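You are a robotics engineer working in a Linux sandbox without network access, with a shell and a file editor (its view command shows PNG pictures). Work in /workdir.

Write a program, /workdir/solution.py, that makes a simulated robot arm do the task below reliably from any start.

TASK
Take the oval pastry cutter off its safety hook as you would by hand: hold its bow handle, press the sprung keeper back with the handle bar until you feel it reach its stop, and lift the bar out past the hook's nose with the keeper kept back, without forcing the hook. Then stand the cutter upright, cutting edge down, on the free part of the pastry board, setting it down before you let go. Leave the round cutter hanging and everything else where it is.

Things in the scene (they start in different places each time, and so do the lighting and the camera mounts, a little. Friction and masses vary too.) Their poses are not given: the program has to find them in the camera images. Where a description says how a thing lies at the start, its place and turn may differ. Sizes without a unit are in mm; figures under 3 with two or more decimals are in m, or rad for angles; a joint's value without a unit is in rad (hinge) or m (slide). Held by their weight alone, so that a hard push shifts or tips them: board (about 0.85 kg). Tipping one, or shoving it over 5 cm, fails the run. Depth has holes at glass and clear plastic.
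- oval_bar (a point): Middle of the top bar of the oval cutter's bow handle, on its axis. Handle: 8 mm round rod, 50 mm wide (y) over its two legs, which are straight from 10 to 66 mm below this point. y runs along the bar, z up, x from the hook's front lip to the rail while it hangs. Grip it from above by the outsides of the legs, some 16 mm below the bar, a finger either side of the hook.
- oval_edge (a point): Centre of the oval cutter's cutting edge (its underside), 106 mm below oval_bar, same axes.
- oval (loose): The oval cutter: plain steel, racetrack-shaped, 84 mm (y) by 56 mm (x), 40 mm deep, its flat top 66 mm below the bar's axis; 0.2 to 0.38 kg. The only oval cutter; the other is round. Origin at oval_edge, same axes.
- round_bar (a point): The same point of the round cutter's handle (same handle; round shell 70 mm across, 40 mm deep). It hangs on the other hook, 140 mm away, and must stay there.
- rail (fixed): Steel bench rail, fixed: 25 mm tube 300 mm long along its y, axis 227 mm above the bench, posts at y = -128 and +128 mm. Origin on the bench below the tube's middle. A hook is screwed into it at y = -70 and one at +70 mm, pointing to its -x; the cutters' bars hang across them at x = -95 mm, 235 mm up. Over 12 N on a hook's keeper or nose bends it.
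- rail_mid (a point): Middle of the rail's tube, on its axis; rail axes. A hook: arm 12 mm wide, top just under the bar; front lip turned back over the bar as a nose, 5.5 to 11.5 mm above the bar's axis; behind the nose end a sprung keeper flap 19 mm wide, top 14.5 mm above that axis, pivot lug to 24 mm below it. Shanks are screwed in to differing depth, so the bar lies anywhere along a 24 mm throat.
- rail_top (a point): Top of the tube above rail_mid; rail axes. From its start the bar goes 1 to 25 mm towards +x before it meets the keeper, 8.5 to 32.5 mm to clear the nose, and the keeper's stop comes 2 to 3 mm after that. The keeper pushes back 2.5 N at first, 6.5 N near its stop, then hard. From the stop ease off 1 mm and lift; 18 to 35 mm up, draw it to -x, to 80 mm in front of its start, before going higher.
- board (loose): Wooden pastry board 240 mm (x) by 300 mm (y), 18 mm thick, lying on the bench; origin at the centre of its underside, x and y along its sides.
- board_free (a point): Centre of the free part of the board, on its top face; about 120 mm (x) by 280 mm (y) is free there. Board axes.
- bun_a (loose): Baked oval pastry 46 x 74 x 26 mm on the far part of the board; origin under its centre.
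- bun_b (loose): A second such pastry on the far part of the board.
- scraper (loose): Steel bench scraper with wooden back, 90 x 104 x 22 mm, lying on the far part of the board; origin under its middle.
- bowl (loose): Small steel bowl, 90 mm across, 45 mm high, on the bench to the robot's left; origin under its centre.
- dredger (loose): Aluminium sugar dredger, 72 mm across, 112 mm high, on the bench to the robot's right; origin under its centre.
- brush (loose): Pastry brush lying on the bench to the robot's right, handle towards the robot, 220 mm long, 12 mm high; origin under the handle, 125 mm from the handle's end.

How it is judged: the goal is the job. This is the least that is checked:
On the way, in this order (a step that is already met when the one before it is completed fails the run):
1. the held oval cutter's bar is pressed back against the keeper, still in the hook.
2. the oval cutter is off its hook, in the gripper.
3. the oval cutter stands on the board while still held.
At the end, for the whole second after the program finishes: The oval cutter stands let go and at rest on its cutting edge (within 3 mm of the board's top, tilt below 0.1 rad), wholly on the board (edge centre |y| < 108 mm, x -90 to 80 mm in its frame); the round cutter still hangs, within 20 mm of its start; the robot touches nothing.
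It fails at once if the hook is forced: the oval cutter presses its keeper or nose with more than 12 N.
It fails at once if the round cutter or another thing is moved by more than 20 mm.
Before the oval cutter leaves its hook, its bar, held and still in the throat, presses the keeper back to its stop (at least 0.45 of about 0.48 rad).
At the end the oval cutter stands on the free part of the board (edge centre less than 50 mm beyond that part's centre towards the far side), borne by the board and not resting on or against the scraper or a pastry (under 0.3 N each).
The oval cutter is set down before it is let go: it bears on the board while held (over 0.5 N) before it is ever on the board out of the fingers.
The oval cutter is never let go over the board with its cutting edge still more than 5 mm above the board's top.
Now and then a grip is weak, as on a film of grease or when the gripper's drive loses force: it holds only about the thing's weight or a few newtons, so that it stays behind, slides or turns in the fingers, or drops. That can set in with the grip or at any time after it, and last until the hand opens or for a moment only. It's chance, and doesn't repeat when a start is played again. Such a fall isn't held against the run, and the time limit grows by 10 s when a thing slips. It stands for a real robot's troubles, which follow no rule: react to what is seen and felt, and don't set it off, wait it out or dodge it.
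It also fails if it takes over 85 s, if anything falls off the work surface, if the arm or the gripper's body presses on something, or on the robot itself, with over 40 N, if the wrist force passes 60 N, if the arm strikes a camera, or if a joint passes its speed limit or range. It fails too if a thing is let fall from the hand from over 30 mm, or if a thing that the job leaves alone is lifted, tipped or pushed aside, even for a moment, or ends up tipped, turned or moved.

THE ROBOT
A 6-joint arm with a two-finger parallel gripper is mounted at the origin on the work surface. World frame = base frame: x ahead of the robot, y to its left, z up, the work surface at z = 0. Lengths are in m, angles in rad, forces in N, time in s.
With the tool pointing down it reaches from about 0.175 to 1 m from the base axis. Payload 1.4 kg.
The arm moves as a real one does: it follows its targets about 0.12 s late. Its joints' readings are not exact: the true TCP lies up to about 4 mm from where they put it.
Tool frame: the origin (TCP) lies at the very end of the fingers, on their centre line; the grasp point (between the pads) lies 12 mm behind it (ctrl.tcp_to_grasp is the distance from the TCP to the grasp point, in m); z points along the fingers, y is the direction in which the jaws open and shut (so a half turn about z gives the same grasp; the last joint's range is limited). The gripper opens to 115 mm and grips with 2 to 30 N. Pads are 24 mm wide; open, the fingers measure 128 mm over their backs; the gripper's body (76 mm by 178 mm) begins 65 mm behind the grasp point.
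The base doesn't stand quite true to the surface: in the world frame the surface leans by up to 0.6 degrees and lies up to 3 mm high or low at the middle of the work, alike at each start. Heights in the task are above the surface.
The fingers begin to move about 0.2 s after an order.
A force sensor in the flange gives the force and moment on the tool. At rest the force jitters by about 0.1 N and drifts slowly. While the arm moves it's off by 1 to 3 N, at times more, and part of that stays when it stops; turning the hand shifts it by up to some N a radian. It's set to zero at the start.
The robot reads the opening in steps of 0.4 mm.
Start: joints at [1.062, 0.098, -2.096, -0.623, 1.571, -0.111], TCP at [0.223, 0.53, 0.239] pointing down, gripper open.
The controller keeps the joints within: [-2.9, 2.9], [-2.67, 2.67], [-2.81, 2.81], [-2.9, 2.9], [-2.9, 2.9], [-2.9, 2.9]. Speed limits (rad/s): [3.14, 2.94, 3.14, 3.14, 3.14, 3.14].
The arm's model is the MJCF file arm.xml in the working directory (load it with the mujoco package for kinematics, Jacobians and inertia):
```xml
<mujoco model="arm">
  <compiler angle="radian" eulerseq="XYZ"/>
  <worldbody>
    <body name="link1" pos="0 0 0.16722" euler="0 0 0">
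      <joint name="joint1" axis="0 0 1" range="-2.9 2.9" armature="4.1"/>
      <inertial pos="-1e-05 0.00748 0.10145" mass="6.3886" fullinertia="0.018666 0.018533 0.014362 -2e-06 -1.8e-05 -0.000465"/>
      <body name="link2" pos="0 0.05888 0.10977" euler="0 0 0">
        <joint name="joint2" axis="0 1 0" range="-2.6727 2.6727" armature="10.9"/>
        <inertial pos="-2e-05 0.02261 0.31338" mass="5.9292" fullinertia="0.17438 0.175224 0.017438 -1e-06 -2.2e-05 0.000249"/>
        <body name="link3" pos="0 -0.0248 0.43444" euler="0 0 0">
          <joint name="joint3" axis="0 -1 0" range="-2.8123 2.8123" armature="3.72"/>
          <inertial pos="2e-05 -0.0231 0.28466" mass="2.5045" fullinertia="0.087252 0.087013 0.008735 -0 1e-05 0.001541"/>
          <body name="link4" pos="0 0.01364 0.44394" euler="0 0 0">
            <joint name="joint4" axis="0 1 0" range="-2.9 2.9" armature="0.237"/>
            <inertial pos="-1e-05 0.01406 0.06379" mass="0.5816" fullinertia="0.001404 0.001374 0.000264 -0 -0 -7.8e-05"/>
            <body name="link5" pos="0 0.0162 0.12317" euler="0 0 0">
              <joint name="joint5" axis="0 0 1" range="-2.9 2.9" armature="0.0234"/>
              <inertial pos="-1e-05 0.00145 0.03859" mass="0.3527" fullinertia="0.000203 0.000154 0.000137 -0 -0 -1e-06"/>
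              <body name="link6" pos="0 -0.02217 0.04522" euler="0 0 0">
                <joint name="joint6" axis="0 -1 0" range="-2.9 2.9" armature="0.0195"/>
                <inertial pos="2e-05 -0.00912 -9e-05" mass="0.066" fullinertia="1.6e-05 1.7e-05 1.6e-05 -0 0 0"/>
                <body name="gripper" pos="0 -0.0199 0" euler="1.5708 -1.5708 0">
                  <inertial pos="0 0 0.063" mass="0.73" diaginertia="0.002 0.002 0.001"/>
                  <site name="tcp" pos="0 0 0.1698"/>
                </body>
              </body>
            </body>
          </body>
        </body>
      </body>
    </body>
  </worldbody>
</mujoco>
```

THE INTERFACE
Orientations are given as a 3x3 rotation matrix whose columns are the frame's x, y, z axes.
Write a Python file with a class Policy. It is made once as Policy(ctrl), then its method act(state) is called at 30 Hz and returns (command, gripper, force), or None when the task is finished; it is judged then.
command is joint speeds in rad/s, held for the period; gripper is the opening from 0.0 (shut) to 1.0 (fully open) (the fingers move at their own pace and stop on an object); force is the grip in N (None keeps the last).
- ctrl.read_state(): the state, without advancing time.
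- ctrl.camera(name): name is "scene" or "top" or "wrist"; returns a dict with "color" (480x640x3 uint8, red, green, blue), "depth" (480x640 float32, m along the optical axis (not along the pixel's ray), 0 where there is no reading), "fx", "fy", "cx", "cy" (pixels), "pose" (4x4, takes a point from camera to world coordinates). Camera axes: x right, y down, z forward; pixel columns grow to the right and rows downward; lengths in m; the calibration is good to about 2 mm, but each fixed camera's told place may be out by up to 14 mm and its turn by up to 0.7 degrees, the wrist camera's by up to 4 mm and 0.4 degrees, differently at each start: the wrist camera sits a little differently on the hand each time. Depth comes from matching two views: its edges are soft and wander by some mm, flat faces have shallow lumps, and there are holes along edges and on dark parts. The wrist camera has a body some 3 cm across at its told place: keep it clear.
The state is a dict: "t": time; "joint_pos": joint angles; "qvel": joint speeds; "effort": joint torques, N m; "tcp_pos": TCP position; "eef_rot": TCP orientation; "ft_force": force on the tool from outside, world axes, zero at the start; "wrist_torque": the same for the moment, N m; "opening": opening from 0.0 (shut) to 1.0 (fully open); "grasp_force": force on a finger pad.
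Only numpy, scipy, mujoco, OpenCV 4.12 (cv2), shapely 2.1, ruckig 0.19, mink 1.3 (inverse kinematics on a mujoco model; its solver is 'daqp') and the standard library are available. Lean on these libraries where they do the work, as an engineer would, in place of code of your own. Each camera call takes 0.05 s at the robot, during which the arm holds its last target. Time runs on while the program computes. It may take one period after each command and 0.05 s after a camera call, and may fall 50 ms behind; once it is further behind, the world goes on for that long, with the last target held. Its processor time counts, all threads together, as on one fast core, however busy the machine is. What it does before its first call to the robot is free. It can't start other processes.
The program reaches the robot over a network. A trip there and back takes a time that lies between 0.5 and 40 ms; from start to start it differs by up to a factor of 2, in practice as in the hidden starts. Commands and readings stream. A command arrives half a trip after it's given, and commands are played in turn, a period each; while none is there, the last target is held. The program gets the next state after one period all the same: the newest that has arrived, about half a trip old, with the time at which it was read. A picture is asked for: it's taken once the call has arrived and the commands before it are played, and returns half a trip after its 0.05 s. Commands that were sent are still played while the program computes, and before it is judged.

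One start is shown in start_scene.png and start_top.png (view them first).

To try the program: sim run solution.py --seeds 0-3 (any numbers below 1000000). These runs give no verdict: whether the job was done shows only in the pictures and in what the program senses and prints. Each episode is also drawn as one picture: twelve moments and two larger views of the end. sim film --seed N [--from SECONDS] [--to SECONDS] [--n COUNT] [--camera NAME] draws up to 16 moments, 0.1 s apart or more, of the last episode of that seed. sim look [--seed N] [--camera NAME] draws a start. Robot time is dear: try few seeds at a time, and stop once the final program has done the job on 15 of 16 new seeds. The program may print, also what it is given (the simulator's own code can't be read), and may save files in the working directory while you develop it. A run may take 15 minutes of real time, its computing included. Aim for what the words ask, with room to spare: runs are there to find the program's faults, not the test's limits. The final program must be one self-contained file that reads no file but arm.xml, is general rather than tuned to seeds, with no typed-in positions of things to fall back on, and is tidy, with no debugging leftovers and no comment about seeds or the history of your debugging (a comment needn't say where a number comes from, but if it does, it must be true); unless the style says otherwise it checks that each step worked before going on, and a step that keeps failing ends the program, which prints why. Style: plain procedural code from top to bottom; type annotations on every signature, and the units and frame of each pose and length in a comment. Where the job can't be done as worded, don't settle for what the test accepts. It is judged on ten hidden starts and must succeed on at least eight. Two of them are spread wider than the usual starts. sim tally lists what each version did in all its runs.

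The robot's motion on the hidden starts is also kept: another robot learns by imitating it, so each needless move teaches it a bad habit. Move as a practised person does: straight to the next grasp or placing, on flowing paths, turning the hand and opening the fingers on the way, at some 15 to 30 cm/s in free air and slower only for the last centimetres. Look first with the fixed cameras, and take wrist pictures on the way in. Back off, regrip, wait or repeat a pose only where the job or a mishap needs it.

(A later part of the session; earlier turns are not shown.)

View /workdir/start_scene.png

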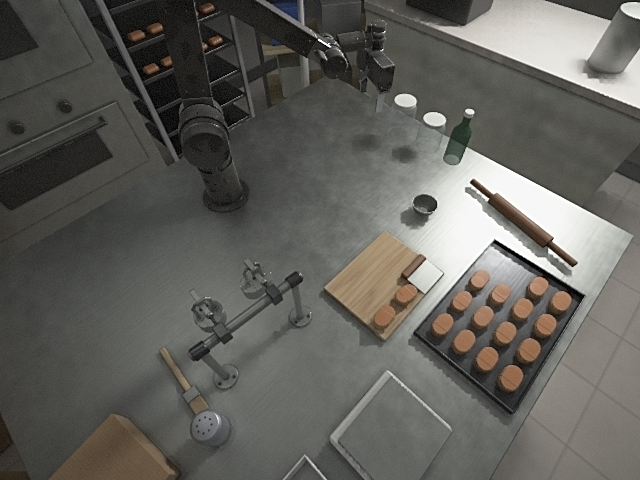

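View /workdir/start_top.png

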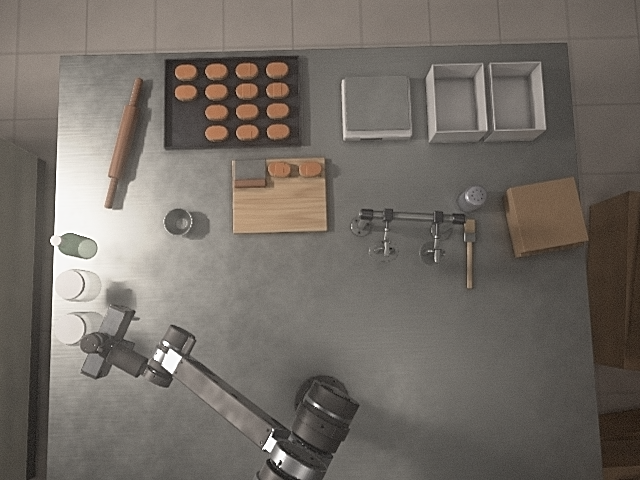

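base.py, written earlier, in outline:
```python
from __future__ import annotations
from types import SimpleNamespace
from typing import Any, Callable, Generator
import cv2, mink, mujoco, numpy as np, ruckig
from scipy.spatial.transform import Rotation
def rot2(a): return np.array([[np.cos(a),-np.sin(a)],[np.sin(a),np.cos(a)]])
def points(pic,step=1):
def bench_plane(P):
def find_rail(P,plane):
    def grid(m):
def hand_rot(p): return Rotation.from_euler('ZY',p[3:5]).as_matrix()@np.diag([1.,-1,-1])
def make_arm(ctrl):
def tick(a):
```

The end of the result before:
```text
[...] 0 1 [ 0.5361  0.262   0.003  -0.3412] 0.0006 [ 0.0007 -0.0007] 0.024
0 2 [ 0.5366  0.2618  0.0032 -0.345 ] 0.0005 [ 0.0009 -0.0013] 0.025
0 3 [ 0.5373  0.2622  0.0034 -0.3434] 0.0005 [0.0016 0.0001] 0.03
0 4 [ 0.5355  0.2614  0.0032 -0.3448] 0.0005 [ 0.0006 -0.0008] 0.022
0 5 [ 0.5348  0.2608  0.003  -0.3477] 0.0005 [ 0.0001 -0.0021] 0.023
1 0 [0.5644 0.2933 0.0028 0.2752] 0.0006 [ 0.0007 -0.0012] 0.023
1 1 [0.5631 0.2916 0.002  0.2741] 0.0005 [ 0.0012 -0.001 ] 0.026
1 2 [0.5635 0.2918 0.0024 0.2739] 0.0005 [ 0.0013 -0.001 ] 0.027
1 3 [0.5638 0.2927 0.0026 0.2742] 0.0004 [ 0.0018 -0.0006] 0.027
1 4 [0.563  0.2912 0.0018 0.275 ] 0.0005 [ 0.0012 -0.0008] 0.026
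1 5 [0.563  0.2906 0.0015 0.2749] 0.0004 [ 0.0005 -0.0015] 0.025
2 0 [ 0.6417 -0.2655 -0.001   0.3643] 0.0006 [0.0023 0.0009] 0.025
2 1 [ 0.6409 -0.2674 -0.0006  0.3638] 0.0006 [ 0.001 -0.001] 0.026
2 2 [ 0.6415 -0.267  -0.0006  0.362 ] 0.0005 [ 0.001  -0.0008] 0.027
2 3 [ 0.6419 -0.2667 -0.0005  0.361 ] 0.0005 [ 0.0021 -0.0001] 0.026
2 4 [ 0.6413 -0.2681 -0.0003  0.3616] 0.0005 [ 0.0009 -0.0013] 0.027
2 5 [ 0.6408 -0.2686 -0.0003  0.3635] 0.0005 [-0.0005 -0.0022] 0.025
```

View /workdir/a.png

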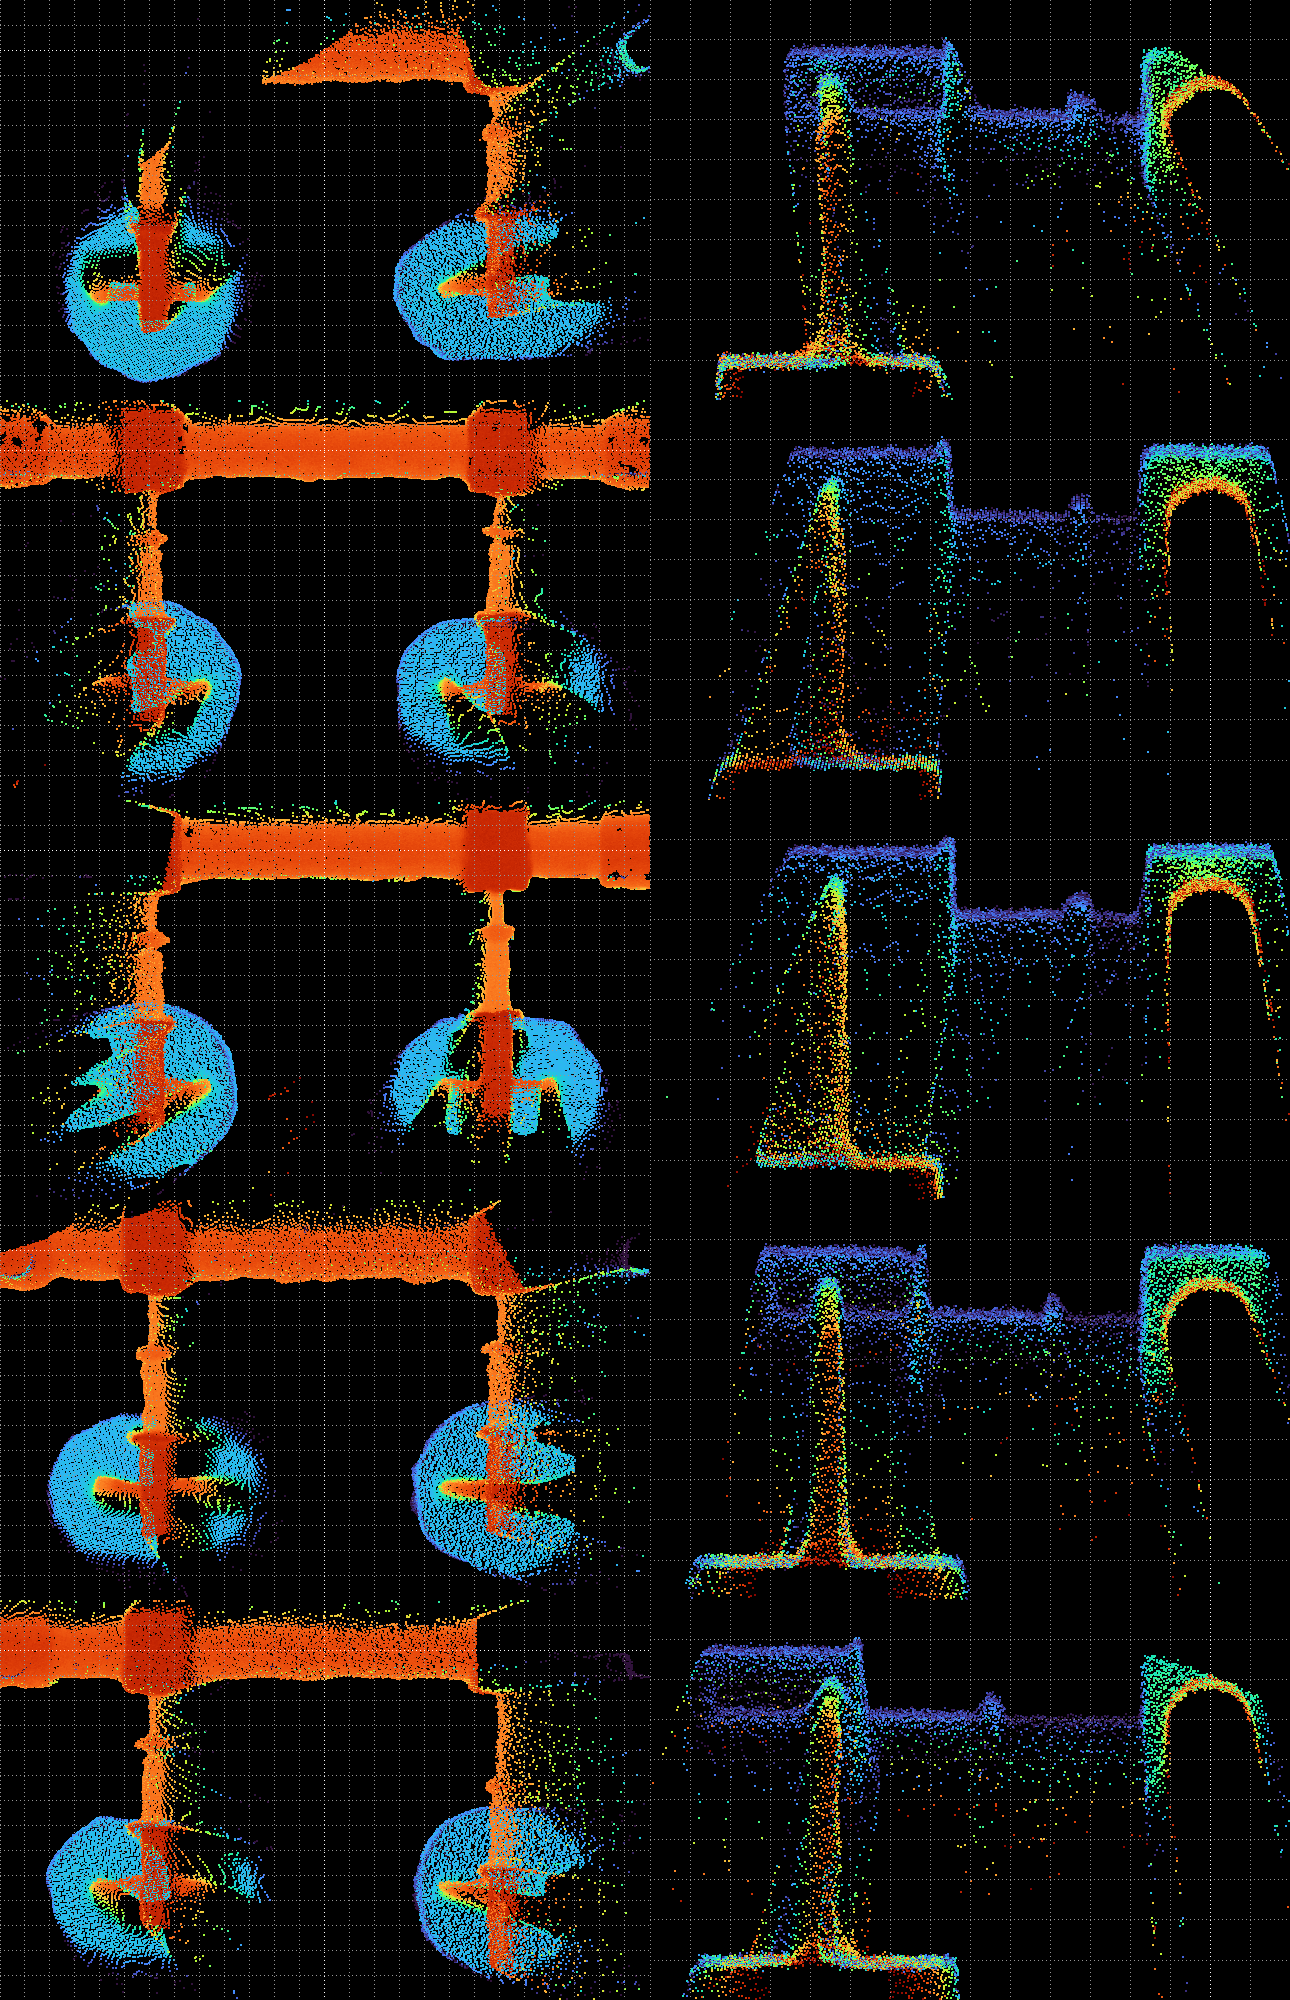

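```bash
cd /workdir; cat base.py > press.py; cat >> press.py <<'E'
import pickle,os,time
from scipy.optimize import least_squares
def local(P,f): return np.c_[(P[:,:2]-f[:2])@rot2(f[3]),P[:,2]-f[2]]
def fit_rail(P,rail):
    for band,reach in ((0.05,0.15),(0.016,0.15)):
        L=local(P,rail)
        m=(abs(L[:,0])<band)&(abs(L[:,1])<reach)&(abs(L[:,2]-0.235)<0.02)
        if band<0.02: m&=(abs(abs(L[:,1])-0.07)>0.018)&(abs(L[:,1])<0.108)
        T=L[m]; T=T[::max(1,len(T)//800)]
        f=lambda p:np.hypot(T[:,0]-p[0]-p[1]*T[:,1],T[:,2]-0.227-p[2])-0.0125
        r=least_squares(f,[np.median(T[:,0]),0,np.median(T[:,2])-0.238],loss='soft_l1',f_scale=0.001,max_nfev=15); p=r.x
        rail=np.r_[rail[:2]+rot2(rail[3])@[p[0],0],rail[2]+p[2],rail[3]-p[1]]
        L=local(P,rail)
        H=L[(abs(L[:,0]+0.095)<0.03)&(abs(L[:,2]-0.247)<0.004)&(abs(L[:,1])<0.13)]
        ys=[np.median(H[H[:,1]*s>0,1])-s*0.07 for s in (-1,1) if (H[:,1]*s>0).sum()>30]
        rail[:2]+=rot2(rail[3])@[0,np.mean(ys)]
    return rail
def ovalness(L,y):
    T=L[abs(L[:,2]-0.169)<0.003]-[-0.095,y,0]
    r=np.hypot(T[:,0],T[:,1])-0.035; o=np.hypot(T[:,0],np.maximum(abs(T[:,1])-0.014,0))-0.028
    a=((o<0)&(r>0.002)).sum(); b=((r<0)&(o>0.002)).sum(); return (a-b)/(a+b+10)
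def creep(a,v):
    a.inp.control_interface=ruckig.ControlInterface.Velocity; a.inp.target_velocity=[*v,0,0]
    yield from tick(a)
    a.inp.control_interface=ruckig.ControlInterface.Position; a.inp.target_velocity=[0]*5
def job(a):
    s=a.state; F=(points(a.ctrl.camera('wrist'))-s['tcp_pos'])@s['eef_rot']; F=F[(F[:,2]>-0.04)&(F[:,2]<-0.012)&(abs(abs(F[:,1])-0.0575)<0.012)]
    dx=np.mean([np.percentile(F[F[:,1]*k>0,0],90) for k in (-1,1)])-0.012
    dy=np.mean([np.median(F[(F[:,1]*k>0)&(abs(F[:,0]-dx)<0.006),1]) for k in (-1,1)]); print('mount',dx,dy)
    def wp():
        p=a.ctrl.camera('wrist'); pics.append((p,a.state)); P=points(p); return P[P[:,2]>0.1]-a.state['eef_rot']@[dx,dy,0]
    P=points(a.ctrl.camera('top')); s,r=find_rail(P,bench_plane(P)); rail=np.r_[r[:2],0,r[2]]
    at=lambda x,y,z:np.r_[rail[:2]+rot2(rail[3])@[x,y],z+rail[2],rail[3],0]
    pics=[]
    up=a.pose.copy(); up[2]=0.34; a.grip=0.68
    yield from move(a,up,near=0.06)
    yield from move(a,at(-0.11,0.03,0.34),near=0.07)
    P=wp(); rail=fit_rail(P,rail); L=local(P,rail); o=[ovalness(L,y) for y in (-.07,.07)]; print(rail,o); y=(-.07,.07)[np.argmax(o)]
    yield from move(a,at(-0.095,y,0.27),near=0.015)
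    P=wp(); rail=fit_rail(P,rail); L=local(P,rail); print(rail,[ovalness(L,y) for y in (-.07,.07)])
    H=L[(abs(L[:,1]-y)<0.008)&(L[:,2]>0.243)&(L[:,2]<0.254)&(L[:,0]<-0.04)]; kx=np.percentile(H[:,0],[2,98]); print('hook',kx)
    B=L[(abs(abs(L[:,1]-y)-0.014)<0.003)&(abs(L[:,2]-0.236)<0.005)&(abs(L[:,0]+.095)<0.008)]; print('bar',np.median(B,0))
    yield from move(a,at(-0.095,y,0.206),v=0.15)
    for _ in range(6): yield from tick(a)
    a.grip=0
    for _ in range(22): yield from tick(a)
    f0=np.mean([l[9:12] for l in a.log[-26:-18]],0); ex=np.r_[rot2(rail[3])[:,0],0]; p0=a.state['tcp_pos']; n0=len(a.log)
    for i in range(400):
        f=a.state['ft_force']-f0
        if -f@ex>8.5 or f[2]<-7 or (a.pose[:3]-p0)@ex>0.04: break
        yield from creep(a,ex*0.005)
    for i in range(8): yield from creep(a,ex*0)
    yield from move(a,a.pose-np.r_[ex*0.001,0,0],v=0.01)
    for _ in range(6): yield from tick(a)
    wp()
    for i in range(70):
        f=a.state['ft_force']-f0
        if np.linalg.norm(f)>13: print('abort');break
        yield from creep(a,[0,0,0.012])
    for i in range(8): yield from creep(a,ex*0)
    wp()
    if np.linalg.norm(f)<13:
        g=a.pose.copy(); g[:2]=at(-0.185,y,0)[:2]
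        yield from move(a,g,v=0.15)
        for _ in range(10): yield from tick(a)
        wp()
    pickle.dump((rail,pics,np.array(a.log),f0,p0,n0),open(f'data/p{int(rail[1]*1000)}.pkl','wb')); print(int(rail[1]*1000))
class Policy:
    def __init__(s,ctrl): s.a=make_arm(ctrl); s.g=job(s.a); s.started=False
    def act(s,st):
        try:
            if not s.started: s.started=True; return next(s.g)
            return s.g.send(st)
        except StopIteration: return None
E
sim run press.py --seeds 0-1; ls data
```

```text
seed 0: ran (13.52 s, 0.07 s of it while the program computed)
  peaks (forces smoothed over 0.04 s; joint_speed as a share of its limit): {'wrist_N': 15.55, 'joint_speed': 0.26}
  printed:
    mount -0.0021294256921431665 0.0011024735105338787
    [ 0.54029468  0.2638291   0.00265576 -0.3404031 ] [np.float64(0.9527027027027027), np.float64(-0.9404761904761905)]
    [ 0.53780009  0.26182885  0.00304876 -0.34457808] [np.float64(0.9678899082568807), np.float64(-0.974937343358396)]
    hook [-0.10390675 -0.06461735]
    bar [-0.09345322 -0.05859072  0.23788103]
    abort
    261
seed 1: ran (17.98 s, 0.07 s of it while the program computed)
  peaks (forces smoothed over 0.04 s; joint_speed as a share of its limit): {'wrist_N': 11.61, 'joint_speed': 0.22}
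  printed:
    mount -0.0015099715788739199 -0.0025482314946344044
    [ 0.6443411  -0.26742368 -0.00093139  0.36175686] [np.float64(-0.8883248730964467), np.float64(0.9609375)]
    [ 0.64377807 -0.26876265 -0.0006787   0.36066101] [np.float64(-0.9700598802395209), np.float64(0.9649890590809628)]
    hook [-0.10879891 -0.06855494]
    bar [-0.09379746  0.05879054  0.23851863]
    -268
seed 0 drawn, picture: /workdir/pics/film_11_0.png
seed 1 drawn, picture: /workdir/pics/film_11_1.png
2 run
p-268.pkl
p261.pkl
s0.pkl
s1.pkl
s2.pkl
s3.pkl
s4.pkl
s5.pkl
w0.pkl
w1.pkl
w2.pkl
```

```bash
cd /workdir; cat > t4.py <<'E'
from base import *
import pickle,sys
np.set_printoptions(precision=2,suppress=True,linewidth=200,threshold=100000)
for f in sys.argv[1:]:
    rail,pics,L,f0,p0,n0=pickle.load(open(f,'rb'))
    R=np.eye(3);R[:2,:2]=rot2(rail[3])
    L=L[n0-30:]
    X=np.c_[L[:,0],(L[:,1:4]-p0)@R*1e3,(L[:,6:9]-p0)@R*1e3,(L[:,9:12]-f0)@R,(L[:,12:15]-L[6,12:15])@R,L[:,15]*115,L[:,16]]
    print(f);print(X[::3])
E
python t4.py data/p261.pkl data/p-268.pkl
```

View /workdir/pics/film_11_1.png

```text
data/p261.pkl
[[  3.33  -0.33  -0.3   -1.01  -0.43   0.56   2.07   0.69  -0.29  -0.71   0.01  -0.    -0.01  78.25   0.  ]
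 [  3.43  -0.35  -0.33  -1.03  -0.86  -0.05  -1.7    0.09  -0.17  -0.02   0.01   0.02  -0.01  78.25   0.  ]
 [  3.53  -0.35  -0.33  -1.03  -0.25   0.2   -0.73   0.2    0.35  -0.07   0.     0.     0.    78.25   0.  ]
 [  3.63  -0.35  -0.33  -1.03   0.01   0.22   0.06  -0.17  -0.26  -0.4   -0.01   0.02  -0.01  78.25   0.  ]
 [  3.73  -0.35  -0.33  -1.03   0.12   0.19   0.26   0.11   0.03  -0.17  -0.01   0.     0.01  78.25   0.  ]
 [  3.83  -0.35  -0.33  -1.03   0.15   0.12   0.22   0.11  -0.21   0.05   0.     0.02  -0.01  73.98   0.  ]
 [  3.93  -0.35  -0.33  -1.03   0.03  -0.02   0.03  -0.12  -0.03  -0.39  -0.01   0.01  -0.01  59.76   0.  ]
 [  4.03  -0.35  -0.33  -1.03  -0.     0.01   0.    -0.03  -0.04   0.86  -0.01  -0.02  -0.01  49.09  30.  ]
 [  4.13  -0.35  -0.33  -1.03   0.01   0.01   0.01   0.22  -0.14   0.81  -0.01  -0.01   0.01  49.09  30.  ]
 [  4.23  -0.35  -0.33  -1.03  -0.     0.     0.     0.32   0.21   0.84   0.03  -0.01  -0.    49.09  30.  ]
 [  4.33  -0.31  -0.33  -1.03  -0.     0.    -0.     0.19   0.25   1.06   0.04  -0.03  -0.01  49.09  30.  ]
 [  4.43   0.18  -0.33  -1.03   0.01  -0.    -0.01  -0.44   0.54   1.6    0.06   0.08   0.    49.09  30.  ]
 [  4.53   0.68  -0.33  -1.03   0.23   0.    -0.09  -1.59   0.28   4.9    0.02   0.27  -0.02  49.09  30.  ]
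 [  4.63   1.18  -0.33  -1.03   0.72   0.02  -0.11  -1.55   0.06   5.44  -0.01   0.28  -0.01  49.09  30.  ]
 [  4.73   1.68  -0.33  -1.03   1.27   0.05  -0.11  -1.49  -0.18   5.69  -0.01   0.29  -0.02  49.09  30.  ]
 [  4.83   2.18  -0.33  -1.03   1.77   0.05  -0.11  -1.69  -0.11   5.45  -0.01   0.28  -0.01  49.09  30.  ]
 [  4.93   2.68  -0.33  -1.03   2.27   0.04  -0.11  -1.63   0.28   5.47   0.01   0.29   0.    49.09  30.  ]
 [  5.03   3.18  -0.33  -1.03   2.76   0.05  -0.11  -1.66  -0.13   5.26   0.     0.29  -0.    49.09  30.  ]
 [  5.13   3.68  -0.33  -1.03   3.26   0.04  -0.12  -1.94  -0.38   5.19  -0.01   0.29  -0.02  49.09  30.  ]
 [  5.23   4.18  -0.33  -1.03   3.76   0.04  -0.12  -1.54  -0.38   5.67  -0.02   0.28  -0.01  49.09  30.  ]
 [  5.33   4.68  -0.33  -1.03   4.26   0.04  -0.12  -1.7   -0.24   5.4    0.01   0.3   -0.01  49.09  30.  ]
 [  5.43   5.18  -0.33  -1.03   4.76   0.04  -0.13  -1.67  -0.08   5.33  -0.     0.28  -0.    49.09  30.  ]
 [  5.53   5.68  -0.33  -1.03   5.26   0.04  -0.13  -1.43  -0.28   5.35  -0.01   0.28   0.    49.09  30.  ]
 [  5.63   6.18  -0.33  -1.03   5.75   0.03  -0.13  -1.92  -0.18   5.47  -0.     0.28  -0.01  49.09  30.  ]
 [  5.73   6.68  -0.33  -1.03   6.25   0.03  -0.13  -1.21  -0.25   5.87  -0.     0.29  -0.02  49.09  30.  ]
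 [  5.83   7.18  -0.33  -1.03   6.75   0.03  -0.13  -1.54  -0.16   5.26  -0.     0.29  -0.01  49.09  30.  ]
 [  5.93   7.68  -0.33  -1.03   7.25   0.03  -0.13  -1.36   0.22   5.34   0.     0.26  -0.02  49.09  30.  ]
 [  6.03   8.18  -0.33  -1.03   7.75   0.03  -0.14  -1.42   0.     5.39   0.01   0.28  -0.    49.09  30.  ]
 [  6.13   8.68  -0.33  -1.03   8.25   0.03  -0.14  -1.69  -0.04   5.16   0.02   0.29  -0.01  49.09  30.  ]
 [  6.23   9.18  -0.33  -1.03   8.75   0.02  -0.14  -1.63  -0.21   5.37  -0.02   0.29  -0.01  49.09  30.  ]
 [  6.33   9.68  -0.33  -1.03   9.25   0.02  -0.15  -1.46  -0.04   5.31   0.02   0.29  -0.01  49.09  30.  ]
 [  6.43  10.18  -0.33  -1.03   9.75   0.02  -0.15  -1.62  -0.06   5.27   0.01   0.28  -0.03  49.09  30.  ]
 [  6.53  10.68  -0.33  -1.03  10.24   0.02  -0.15  -1.56  -0.23   5.47   0.01   0.27  -0.01  49.09  30.  ]
 [  6.63  11.18  -0.33  -1.03  10.74   0.02  -0.15  -1.65   0.14   5.4    0.01   0.27   0.01  49.09  30.  ]
 [  6.73  11.68  -0.33  -1.03  11.24   0.01  -0.16  -1.43   0.06   5.49   0.02   0.27  -0.02  49.09  30.  ]
 [  6.83  12.18  -0.33  -1.03  11.74   0.02  -0.16  -1.9    0.06   5.41   0.01   0.3   -0.01  49.09  30.  ]
 [  6.93  12.68  -0.33  -1.03  12.24   0.01  -0.16  -1.7    0.27   5.55  -0.01   0.3    0.    49.09  30.  ]
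 [  7.03  13.18  -0.33  -1.03  12.74   0.01  -0.16  -1.48  -0.24   5.27   0.     0.3    0.    49.09  30.  ]
 [  7.13  13.68  -0.33  -1.03  13.23   0.01  -0.17  -2.01   0.08   5.46   0.     0.3    0.01  49.09  30.  ]
 [  7.23  14.18  -0.33  -1.03  13.73   0.01  -0.17  -1.73   0.49   5.24   0.01   0.28   0.01  49.09  30.  ]
 [  7.33  14.68  -0.33  -1.03  14.23   0.01  -0.17  -1.54   0.12   5.01   0.01   0.27   0.01  49.09  30.  ]
 [  7.43  15.18  -0.33  -1.03  14.73   0.    -0.17  -1.54   0.1    5.2    0.01   0.28  -0.02  49.09  30.  ]
 [  7.53  15.68  -0.33  -1.03  15.23   0.    -0.18  -1.34   0.27   5.13   0.     0.25  -0.01  49.09  30.  ]
 [  7.63  16.18  -0.33  -1.03  15.73   0.    -0.18  -1.39   0.12   5.22  -0.     0.29   0.02  49.09  30.  ]
 [  7.73  16.68  -0.33  -1.03  16.23  -0.    -0.18  -1.44   0.5    5.2    0.01   0.27  -0.01  49.09  30.  ]
 [  7.83  17.18  -0.33  -1.03  16.72  -0.    -0.18  -1.38   0.34   5.27   0.02   0.25  -0.01  49.09  30.  ]
 [  7.93  17.68  -0.33  -1.03  17.22  -0.    -0.19  -1.23   0.63   5.16   0.01   0.25  -0.02  49.09  30.  ]
 [  8.03  18.18  -0.33  -1.03  17.72  -0.01  -0.19  -1.32   0.01   5.07   0.01   0.28  -0.03  49.09  30.  ]
 [  8.13  18.68  -0.33  -1.03  18.22  -0.    -0.18  -1.21   0.15   5.01   0.01   0.28   0.    49.09  30.  ]
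 [  8.23  19.18  -0.33  -1.03  18.72  -0.01  -0.19  -1.27   0.21   5.53  -0.     0.26  -0.02  49.09  30.  ]
 [  8.33  19.68  -0.33  -1.03  19.22  -0.01  -0.19  -1.18  -0.4    5.5   -0.01   0.27  -0.01  49.09  30.  ]
 [  8.43  20.18  -0.33  -1.03  19.72  -0.01  -0.2   -1.65  -0.33   5.46  -0.02   0.27  -0.02  49.09  30.  ]
 [  8.53  20.68  -0.33  -1.03  20.21  -0.01  -0.2   -1.49   0.24   5.31   0.01   0.26  -0.    49.09  30.  ]
 [  8.63  21.18  -0.33  -1.03  20.71  -0.01  -0.2   -1.3   -0.28   4.97   0.     0.26  -0.01  49.09  30.  ]
 [  8.73  21.68  -0.33  -1.03  21.21  -0.02  -0.2   -1.19   0.1    5.51  -0.01   0.26  -0.02  49.09  30.  ]
 [  8.83  22.18  -0.33  -1.03  21.71  -0.02  -0.21  -1.58  -0.01   5.15  -0.     0.27  -0.01  49.09  30.  ]
 [  8.93  22.68  -0.33  -1.03  22.21  -0.02  -0.21  -1.92  -0.14   5.25   0.     0.28  -0.02  49.09  30.  ]
 [  9.03  23.18  -0.33  -1.03  22.62   0.01  -0.24  -3.46  -1.11   6.79  -0.15   0.6    0.    49.09  30.  ]
 [  9.13  23.68  -0.33  -1.03  22.92   0.08  -0.26  -4.66  -1.19   7.39  -0.16   0.79  -0.01  49.09  30.  ]
 [  9.23  24.18  -0.33  -1.03  23.32   0.13  -0.26  -4.89  -0.96   7.17  -0.13   0.8   -0.01  49.09  30.  ]
 [  9.33  24.68  -0.33  -1.03  23.77   0.18  -0.26  -4.79  -0.65   7.25  -0.1    0.83  -0.02  49.09  30.  ]
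 [  9.43  25.18  -0.33  -1.03  24.24   0.21  -0.26  -5.    -0.73   7.45  -0.09   0.83  -0.    49.09  30.  ]
 [  9.53  25.68  -0.33  -1.03  24.7    0.23  -0.27  -4.98  -0.82   7.22  -0.11   0.88  -0.01  49.09  30.  ]
 [  9.63  26.18  -0.33  -1.03  25.17   0.25  -0.28  -5.13  -0.79   7.52  -0.12   0.9   -0.03  49.09  30.  ]
 [  9.73  26.68  -0.33  -1.03  25.64   0.25  -0.28  -5.65  -1.1    7.56  -0.13   0.96  -0.02  49.09  30.  ]
 [  9.83  27.18  -0.33  -1.03  26.11   0.26  -0.29  -5.89  -1.22   8.04  -0.14   1.01  -0.04  49.09  30.  ]
 [  9.93  27.68  -0.33  -1.03  26.56   0.29  -0.29  -6.53  -1.15   8.03  -0.13   1.06  -0.03  49.09  30.  ]
 [ 10.03  28.18  -0.33  -1.03  27.01   0.32  -0.3   -6.49  -0.86   7.89  -0.14   1.08  -0.03  49.09  30.  ]
 [ 10.13  28.68  -0.33  -1.03  27.47   0.36  -0.3   -6.52  -0.89   8.19  -0.12   1.14  -0.02  49.09  30.  ]
 [ 10.23  29.18  -0.33  -1.03  27.92   0.39  -0.31  -7.1   -0.78   8.34  -0.09   1.15  -0.02  49.09  30.  ]
 [ 10.33  29.68  -0.33  -1.03  28.38   0.42  -0.31  -6.79  -0.67   8.19  -0.09   1.17  -0.03  49.09  30.  ]
 [ 10.43  30.18  -0.33  -1.03  28.85   0.45  -0.31  -7.1   -0.66   8.44  -0.08   1.2   -0.02  49.09  30.  ]
 [ 10.53  30.68  -0.33  -1.03  29.31   0.48  -0.32  -7.35  -0.49   8.62  -0.08   1.25  -0.03  49.09  30.  ]
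 [ 10.63  31.18  -0.33  -1.03  29.78   0.5   -0.32  -7.32  -0.62   8.82  -0.07   1.28  -0.01  49.09  30.  ]
 [ 10.73  31.68  -0.33  -1.03  30.25   0.53  -0.32  -7.64  -0.49   8.51  -0.06   1.29  -0.01  49.09  30.  ]
 [ 10.83  32.18  -0.33  -1.03  30.73   0.55  -0.32  -7.94  -0.49   8.81  -0.05   1.32  -0.03  49.09  30.  ]
 [ 10.93  32.68  -0.33  -1.03  31.2    0.57  -0.32  -7.94  -0.49   8.73  -0.05   1.37  -0.01  49.09  30.  ]
 [ 11.03  33.18  -0.33  -1.03  31.68   0.58  -0.33  -8.06  -0.42   8.82  -0.04   1.38  -0.03  49.09  30.  ]
 [ 11.13  33.68  -0.33  -1.03  32.16   0.59  -0.33  -8.13  -0.6    8.67  -0.05   1.38  -0.03  49.09  30.  ]
 [ 11.23  33.99  -0.33  -1.03  32.61   0.62  -0.34  -9.69  -0.63   9.32  -0.13   1.59  -0.03  49.09  30.  ]
 [ 11.33  33.99  -0.33  -1.03  32.81   0.67  -0.36 -11.36  -1.79  10.76  -0.29   1.84  -0.    49.09  30.  ]
 [ 11.43  33.99  -0.33  -1.03  32.82   0.68  -0.36 -11.42  -1.52  10.75  -0.29   1.86  -0.04  49.09  30.  ]
 [ 11.53  33.39  -0.34  -1.03  32.82   0.67  -0.36 -11.45  -1.87  10.96  -0.29   1.85  -0.04  49.09  30.  ]
 [ 11.63  32.99  -0.33  -1.03  32.82   0.68  -0.36 -11.45  -1.92  10.87  -0.29   1.84  -0.03  49.09  30.  ]
 [ 11.73  32.99  -0.33  -1.03  32.81   0.67  -0.37 -11.04  -1.64  10.71  -0.27   1.82  -0.02  49.09  30.  ]
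 [ 11.83  32.99  -0.33  -1.03  32.81   0.67  -0.36 -11.17  -1.65  10.79  -0.25   1.82  -0.03  49.09  30.  ]
 [ 12.    32.99  -0.33  -1.03  32.81   0.67  -0.37 -11.15  -1.6   10.95  -0.26   1.83  -0.    49.09  30.  ]
 [ 12.1   32.99  -0.33  -1.03  32.81   0.67  -0.37 -11.14  -1.78  10.72  -0.26   1.8   -0.02  49.09  30.  ]]
data/p-268.pkl
[[  5.04  -0.19   0.28  -0.94  -0.19   1.65   0.87  -0.42   0.18  -0.41   0.01   0.01  -0.    78.25   0.  ]
 [  5.14  -0.2    0.28  -0.95  -0.22   1.04  -1.6    0.23  -0.46   0.15  -0.    -0.01   0.02  78.25   0.  ]
 [  5.24  -0.2    0.28  -0.95  -0.07   0.51  -0.9    0.04   0.37  -0.13   0.     0.     0.    78.25   0.  ]
 [  5.34  -0.2    0.28  -0.95  -0.04   0.3   -0.33  -0.08   0.01  -0.03   0.01   0.01   0.02  78.25   0.  ]
 [  5.44  -0.2    0.28  -0.95  -0.03   0.18  -0.14   0.1   -0.08   0.19   0.01   0.01  -0.01  78.25   0.  ]
 [  5.54  -0.2    0.28  -0.95  -0.06   0.15  -0.14   0.24   0.02   0.2    0.01   0.02   0.01  73.98   0.  ]
 [  5.64  -0.2    0.28  -0.95  -0.07   0.14  -0.14   0.08   0.    -0.15   0.     0.     0.    59.76   0.  ]
 [  5.74  -0.2    0.28  -0.95   0.     0.01  -0.01  -0.01   0.73   0.58   0.12  -0.04   0.01  49.09  30.  ]
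 [  5.84  -0.2    0.28  -0.95   0.     0.    -0.     0.09   0.27   0.33   0.1    0.01   0.01  49.09  30.  ]
 [  5.94  -0.2    0.28  -0.95   0.     0.01  -0.    -0.14   0.6    0.42   0.1    0.01   0.    49.09  30.  ]
 [  6.04  -0.16   0.28  -0.95   0.     0.    -0.    -0.04   0.43   0.31   0.12   0.     0.02  49.09  30.  ]
 [  6.14   0.33   0.28  -0.95   0.    -0.    -0.    -0.23   0.6    0.31   0.11   0.01  -0.01  49.09  30.  ]
 [  6.24   0.83   0.28  -0.95   0.09  -0.13   0.    -0.66   0.64   0.32   0.12   0.08   0.    49.09  30.  ]
 [  6.34   1.33   0.28  -0.95   0.42  -0.48  -0.    -1.26   0.69   0.24   0.08   0.13  -0.01  49.09  30.  ]
 [  6.44   1.83   0.28  -0.95   1.    -0.62  -0.01  -1.04   0.12   0.59   0.02   0.14   0.02  49.09  30.  ]
 [  6.54   2.33   0.28  -0.95   1.68  -0.55  -0.02  -1.21  -0.11   0.94  -0.02   0.16   0.02  49.09  30.  ]
 [  6.64   2.83   0.28  -0.95   2.31  -0.39  -0.03  -1.19  -0.41   1.41  -0.03   0.17   0.01  49.09  30.  ]
 [  6.74   3.33   0.28  -0.95   2.9   -0.25  -0.05  -1.41  -0.54   2.04  -0.02   0.19  -0.    49.09  30.  ]
 [  6.84   3.83   0.28  -0.95   3.45  -0.17  -0.06  -1.49  -0.08   1.95  -0.02   0.2    0.02  49.09  30.  ]
 [  6.94   4.33   0.28  -0.95   3.98  -0.12  -0.07  -1.28  -0.02   2.68  -0.01   0.23   0.    49.09  30.  ]
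 [  7.04   4.83   0.28  -0.95   4.48  -0.1   -0.08  -1.25  -0.25   3.04   0.01   0.24   0.    49.09  30.  ]
 [  7.14   5.33   0.28  -0.95   4.98  -0.09  -0.09  -1.63  -0.25   3.62  -0.01   0.24   0.01  49.09  30.  ]
 [  7.24   5.83   0.28  -0.95   5.48  -0.08  -0.1   -1.85  -0.47   3.59   0.01   0.28   0.    49.09  30.  ]
 [  7.34   6.33   0.28  -0.95   5.97  -0.08  -0.12  -2.14  -0.12   4.33  -0.     0.28   0.01  49.09  30.  ]
 [  7.44   6.83   0.28  -0.95   6.46  -0.08  -0.12  -2.37  -0.31   4.85  -0.     0.29  -0.01  49.09  30.  ]
 [  7.54   7.33   0.28  -0.95   6.96  -0.08  -0.13  -2.62  -0.25   5.03   0.     0.32   0.01  49.09  30.  ]
 [  7.64   7.83   0.28  -0.95   7.46  -0.08  -0.13  -2.47  -0.35   5.03   0.02   0.33  -0.01  49.09  30.  ]
 [  7.74   8.33   0.28  -0.95   7.96  -0.08  -0.13  -2.22  -0.51   5.42  -0.02   0.32  -0.02  49.09  30.  ]
 [  7.84   8.83   0.28  -0.95   8.46  -0.08  -0.13  -2.27   0.     5.19   0.01   0.29  -0.    49.09  30.  ]
 [  7.94   9.33   0.28  -0.95   8.96  -0.08  -0.13  -2.05  -0.61   5.27  -0.01   0.32   0.01  49.09  30.  ]
 [  8.04   9.83   0.28  -0.95   9.46  -0.08  -0.13  -2.29  -0.63   5.07  -0.     0.3   -0.01  49.09  30.  ]
 [  8.14  10.33   0.28  -0.95   9.96  -0.07  -0.13  -1.97  -0.41   5.32  -0.     0.29   0.01  49.09  30.  ]
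 [  8.24  10.83   0.28  -0.95  10.46  -0.07  -0.13  -2.19  -0.21   5.04   0.02   0.3    0.    49.09  30.  ]
 [  8.34  11.33   0.28  -0.95  10.96  -0.07  -0.14  -2.01  -0.74   5.04  -0.01   0.32  -0.02  49.09  30.  ]
 [  8.44  11.83   0.28  -0.95  11.46  -0.07  -0.13  -2.35  -0.18   4.94   0.02   0.32   0.    49.09  30.  ]
 [  8.54  12.33   0.28  -0.95  11.95  -0.07  -0.14  -2.31  -0.11   4.88   0.01   0.29   0.01  49.09  30.  ]
 [  8.64  12.83   0.28  -0.95  12.46  -0.07  -0.14  -2.46  -0.21   5.13  -0.     0.31  -0.    49.09  30.  ]
 [  8.74  13.33   0.28  -0.95  12.96  -0.07  -0.14  -2.33  -0.42   4.93   0.     0.32   0.    49.09  30.  ]
 [  8.84  13.83   0.28  -0.95  13.45  -0.07  -0.14  -2.33  -0.4    5.19   0.01   0.3    0.01  49.09  30.  ]
 [  8.94  14.33   0.28  -0.95  13.96  -0.07  -0.14  -2.6   -0.23   4.98  -0.03   0.32  -0.01  49.09  30.  ]
 [  9.04  14.83   0.28  -0.95  14.45  -0.07  -0.14  -2.35  -0.33   4.74   0.02   0.3   -0.01  49.09  30.  ]
 [  9.14  15.33   0.28  -0.95  14.95  -0.07  -0.14  -2.18  -0.27   5.08  -0.     0.3   -0.01  49.09  30.  ]
 [  9.24  15.83   0.28  -0.95  15.45  -0.07  -0.15  -2.23  -0.22   5.06  -0.     0.3    0.01  49.09  30.  ]
 [  9.34  16.33   0.28  -0.95  15.95  -0.07  -0.15  -2.52  -0.26   4.94  -0.     0.32   0.01  49.09  30.  ]
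 [  9.44  16.83   0.28  -0.95  16.45  -0.06  -0.15  -2.45  -0.17   5.    -0.01   0.3    0.01  49.09  30.  ]
 [  9.54  17.33   0.28  -0.95  16.95  -0.06  -0.15  -2.12  -0.13   4.9   -0.     0.3    0.02  49.09  30.  ]
 [  9.64  17.83   0.28  -0.95  17.45  -0.06  -0.15  -2.26  -0.36   4.92  -0.01   0.3    0.    49.09  30.  ]
 [  9.74  18.33   0.28  -0.95  17.95  -0.06  -0.15  -2.06  -0.29   5.5    0.02   0.31   0.01  49.09  30.  ]
 [  9.84  18.83   0.28  -0.95  18.29  -0.09  -0.18  -4.68   0.72   6.83   0.16   0.69  -0.01  49.09  30.  ]
 [  9.94  19.33   0.28  -0.95  18.57  -0.15  -0.19  -5.45   0.75   6.48   0.13   0.8    0.01  49.09  30.  ]
 [ 10.04  19.83   0.28  -0.95  18.98  -0.2   -0.19  -5.41   0.24   6.72   0.12   0.82  -0.01  49.09  30.  ]
 [ 10.14  20.33   0.28  -0.95  19.44  -0.25  -0.19  -5.58   0.12   6.87   0.12   0.84  -0.    49.09  30.  ]
 [ 10.24  20.83   0.28  -0.95  19.89  -0.28  -0.19  -5.59   0.26   6.97   0.11   0.88   0.    49.09  30.  ]
 [ 10.34  21.33   0.28  -0.95  20.35  -0.31  -0.19  -5.62   0.09   6.76   0.1    0.88   0.01  49.09  30.  ]
 [ 10.44  21.83   0.28  -0.95  20.82  -0.32  -0.19  -5.9    0.28   7.35   0.12   0.91  -0.    49.09  30.  ]
 [ 10.54  22.33   0.28  -0.95  21.29  -0.33  -0.2   -6.3    0.4    6.93   0.13   0.97   0.01  49.09  30.  ]
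 [ 10.64  22.83   0.28  -0.95  21.74  -0.34  -0.2   -6.36   0.3    7.04   0.13   0.99   0.01  49.09  30.  ]
 [ 10.74  23.33   0.28  -0.95  22.18  -0.36  -0.21  -6.53   0.47   7.26   0.16   1.06   0.02  49.09  30.  ]
 [ 10.84  23.83   0.28  -0.95  22.62  -0.4   -0.22  -7.04   0.61   7.47   0.15   1.11   0.03  49.09  30.  ]
 [ 10.94  24.33   0.28  -0.95  23.07  -0.44  -0.22  -6.99   0.57   7.69   0.13   1.14   0.01  49.09  30.  ]
 [ 11.04  24.83   0.28  -0.95  23.52  -0.48  -0.22  -7.48   0.2    7.44   0.12   1.19   0.01  49.09  30.  ]
 [ 11.14  25.33   0.28  -0.95  23.97  -0.52  -0.22  -7.29   0.39   7.22   0.12   1.2    0.02  49.09  30.  ]
 [ 11.24  25.83   0.28  -0.95  24.43  -0.55  -0.22  -7.68   0.42   7.29   0.09   1.24   0.    49.09  30.  ]
 [ 11.34  26.33   0.28  -0.95  24.89  -0.59  -0.22  -7.95   0.24   7.33   0.08   1.25   0.01  49.09  30.  ]
 [ 11.44  26.83   0.28  -0.95  25.35  -0.62  -0.22  -8.11  -0.37   7.43   0.09   1.27  -0.01  49.09  30.  ]
 [ 11.54  27.33   0.28  -0.95  25.81  -0.65  -0.23  -8.33  -0.1    7.62   0.07   1.3   -0.    49.09  30.  ]
 [ 11.64  27.83   0.28  -0.95  26.28  -0.67  -0.22  -8.26  -0.3    7.56   0.06   1.32   0.    49.09  30.  ]
 [ 11.74  28.33   0.28  -0.95  26.75  -0.69  -0.23  -8.3   -0.38   7.61   0.06   1.35   0.    49.09  30.  ]
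 [ 11.84  28.79   0.28  -0.95  27.23  -0.71  -0.22  -8.83  -0.5    7.86   0.06   1.36   0.    49.09  30.  ]
 [ 11.94  28.8    0.28  -0.95  27.66  -0.73  -0.22  -8.75  -0.33   7.68   0.07   1.36  -0.02  49.09  30.  ]
 [ 12.04  28.8    0.28  -0.95  27.81  -0.74  -0.22  -8.42  -0.52   7.74   0.08   1.36   0.    49.09  30.  ]
 [ 12.14  28.52   0.26  -0.95  27.82  -0.74  -0.22  -8.52  -0.46   7.43   0.02   1.33   0.    49.09  30.  ]
 [ 12.24  27.8    0.28  -0.95  27.82  -0.74  -0.22  -8.37  -0.64   7.67   0.04   1.29   0.    49.09  30.  ]
 [ 12.34  27.8    0.28  -0.95  27.82  -0.74  -0.22  -8.13  -0.95   7.61  -0.01   1.27   0.02  49.09  30.  ]
 [ 12.44  27.8    0.28  -0.95  27.81  -0.73  -0.22  -8.01  -1.01   8.02  -0.01   1.27   0.02  49.09  30.  ]
 [ 12.6   27.8    0.28  -0.67  27.82  -0.73  -0.22  -8.17  -0.98   8.04  -0.03   1.26   0.02  49.09  30.  ]
 [ 12.7   27.8    0.28   0.52  27.81  -0.72  -0.21  -7.57  -1.51   7.38  -0.12   1.16  -0.    49.09  30.  ]
 [ 12.8   27.8    0.28   1.72  27.54  -0.36  -0.11  -5.3   -2.58   4.06  -0.28   0.82  -0.    49.09  30.  ]
 [ 12.9   27.8    0.28   2.92  26.94   0.32  -0.03  -4.77  -2.05   1.27  -0.23   0.86  -0.    49.09  30.  ]
 [ 13.    27.8    0.28   4.12  26.36   0.99   0.07  -5.68  -2.22  -0.94  -0.17   0.89  -0.    49.09  30.  ]
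 [ 13.1   27.8    0.28   5.32  25.89   1.54   0.33  -5.6   -1.36  -2.29  -0.14   0.9   -0.    49.09  30.  ]
 [ 13.2   27.8    0.28   6.52  25.66   1.92   0.97  -5.68  -1.01  -2.62  -0.07   0.87  -0.01  49.09  30.  ]
 [ 13.3   27.8    0.28   7.72  25.76   1.9    2.21  -4.54  -0.39  -2.07  -0.04   0.78  -0.01  49.09  30.  ]
 [ 13.4   27.8    0.28   8.92  26.37   1.55   4.23  -4.27  -0.55  -3.54   0.     0.67  -0.01  49.09  30.  ]
 [ 13.5   27.8    0.28  10.12  26.83   1.22   6.54  -4.02   0.12  -3.31   0.03   0.61   0.01  49.09  30.  ]
 [ 13.6   27.8    0.28  11.32  27.34   0.75   8.99  -3.6   -0.54  -3.76   0.02   0.56   0.01  49.09  30.  ]
 [ 13.7   27.8    0.28  12.52  27.65   0.45  10.99  -3.27  -0.22  -4.26   0.02   0.52   0.01  49.09  30.  ]
 [ 13.8   27.8    0.28  13.72  27.78   0.33  12.52  -2.79  -0.43  -4.13   0.02   0.49   0.01  49.09  30.  ]
 [ 13.9   27.8    0.28  14.92  27.85   0.27  13.85  -2.62   0.01  -3.85   0.02   0.49   0.01  49.09  30.  ]
 [ 14.    27.8    0.28  16.12  28.01   0.11  15.34  -2.44  -0.24  -2.96   0.03   0.42   0.    49.09  30.  ]
 [ 14.1   27.8    0.28  17.32  28.21  -0.08  16.92  -2.21   0.19  -1.74   0.04   0.34   0.01  49.09  30.  ]
 [ 14.2   27.8    0.28  18.52  28.54  -0.17  18.47   0.47  -0.25  -3.5   -0.    -0.     0.01  49.09  30.  ]
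 [ 14.3   27.8    0.28  19.72  28.18   0.43  18.83  -0.06  -0.22  -3.91   0.02   0.03   0.    49.09  30.  ]
 [ 14.4   27.8    0.28  20.92  28.02   0.57  19.64  -0.23  -0.1   -3.89   0.     0.04  -0.    49.09  30.  ]
 [ 14.5   27.8    0.28  22.12  28.05   0.43  21.02  -0.31   0.42  -4.65   0.02   0.03  -0.01  49.09  30.  ]
 [ 14.6   27.8    0.28  23.32  28.09   0.32  22.43   0.26   0.01  -4.27   0.01   0.02  -0.    49.09  30.  ]
 [ 14.7   27.8    0.28  24.52  28.05   0.31  23.65   0.35  -0.23  -4.02   0.01   0.03   0.    49.09  30.  ]
 [ 14.8   27.8    0.28  25.72  28.03   0.32  24.83   0.05  -0.25  -4.09   0.01   0.     0.01  49.09  30.  ]
 [ 14.9   27.8    0.28  26.88  28.01   0.31  26.02  -0.05  -0.13  -4.04   0.01   0.02   0.    49.09  30.  ]
 [ 15.    27.8    0.28  27.05  28.04   0.28  27.2   -0.06  -0.57  -3.68   0.03   0.04  -0.01  49.09  30.  ]
 [ 15.1   27.8    0.28  27.05  28.1    0.19  27.81  -0.29  -0.69  -3.81   0.01   0.02  -0.01  49.09  30.  ]
 [ 15.26  27.42   0.11  27.05  28.06   0.25  27.76  -0.13  -0.42  -4.13   0.01   0.03  -0.01  49.09  30.  ]
 [ 15.36  22.2   -1.47  27.05  27.85   0.05  27.8    0.31  -0.43  -4.05   0.04  -0.02   0.02  49.09  30.  ]
 [ 15.46   9.94  -1.69  27.05  23.84  -1.37  27.77   0.78  -0.49  -3.58  -0.01  -0.1   -0.    49.09  30.  ]
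 [ 15.56  -4.73  -1.    27.05  12.61  -1.94  27.2    0.46  -0.82  -3.58  -0.03  -0.04  -0.01  49.09  30.  ]
 [ 15.66 -19.47  -0.29  27.05  -2.77  -0.81  26.89  -0.23   0.81  -4.29   0.03   0.03   0.02  49.09  30.  ]
 [ 15.76 -34.2    0.42  27.05 -17.92  -0.04  27.57   0.51   0.8   -4.98   0.02   0.04   0.01  49.09  30.  ]
 [ 15.86 -48.93   1.14  27.05 -32.37   0.23  28.19  -0.68  -0.21  -3.62   0.01   0.02  -0.01  49.09  30.  ]
 [ 15.96 -63.66   1.85  27.05 -46.9    0.76  28.08   0.03  -0.6   -2.91   0.02   0.02   0.01  49.09  30.  ]
 [ 16.06 -77.91   2.38  27.05 -61.59   1.55  27.69  -0.65  -1.41  -4.96  -0.02   0.02  -0.01  49.09  30.  ]
 [ 16.16 -87.67   1.33  27.05 -75.78   2.2   27.55  -0.19   1.    -3.47   0.01   0.07   0.    49.09  30.  ]
 [ 16.26 -90.18   0.29  27.05 -86.31   1.72  27.8   -0.4    0.36  -3.63   0.02   0.13   0.01  49.09  30.  ]
 [ 16.36 -90.2    0.28  27.05 -89.98   0.2   28.19  -0.21  -0.52  -3.64  -0.05   0.05   0.01  49.09  30.  ]
 [ 16.46 -90.2    0.28  27.05 -90.23  -0.04  27.96  -0.02  -0.39  -3.83   0.01   0.01  -0.    49.09  30.  ]
 [ 16.56 -90.2    0.28  27.05 -90.24  -0.02  27.55   0.02  -0.27  -4.09   0.03   0.03  -0.    49.09  30.  ]]
```

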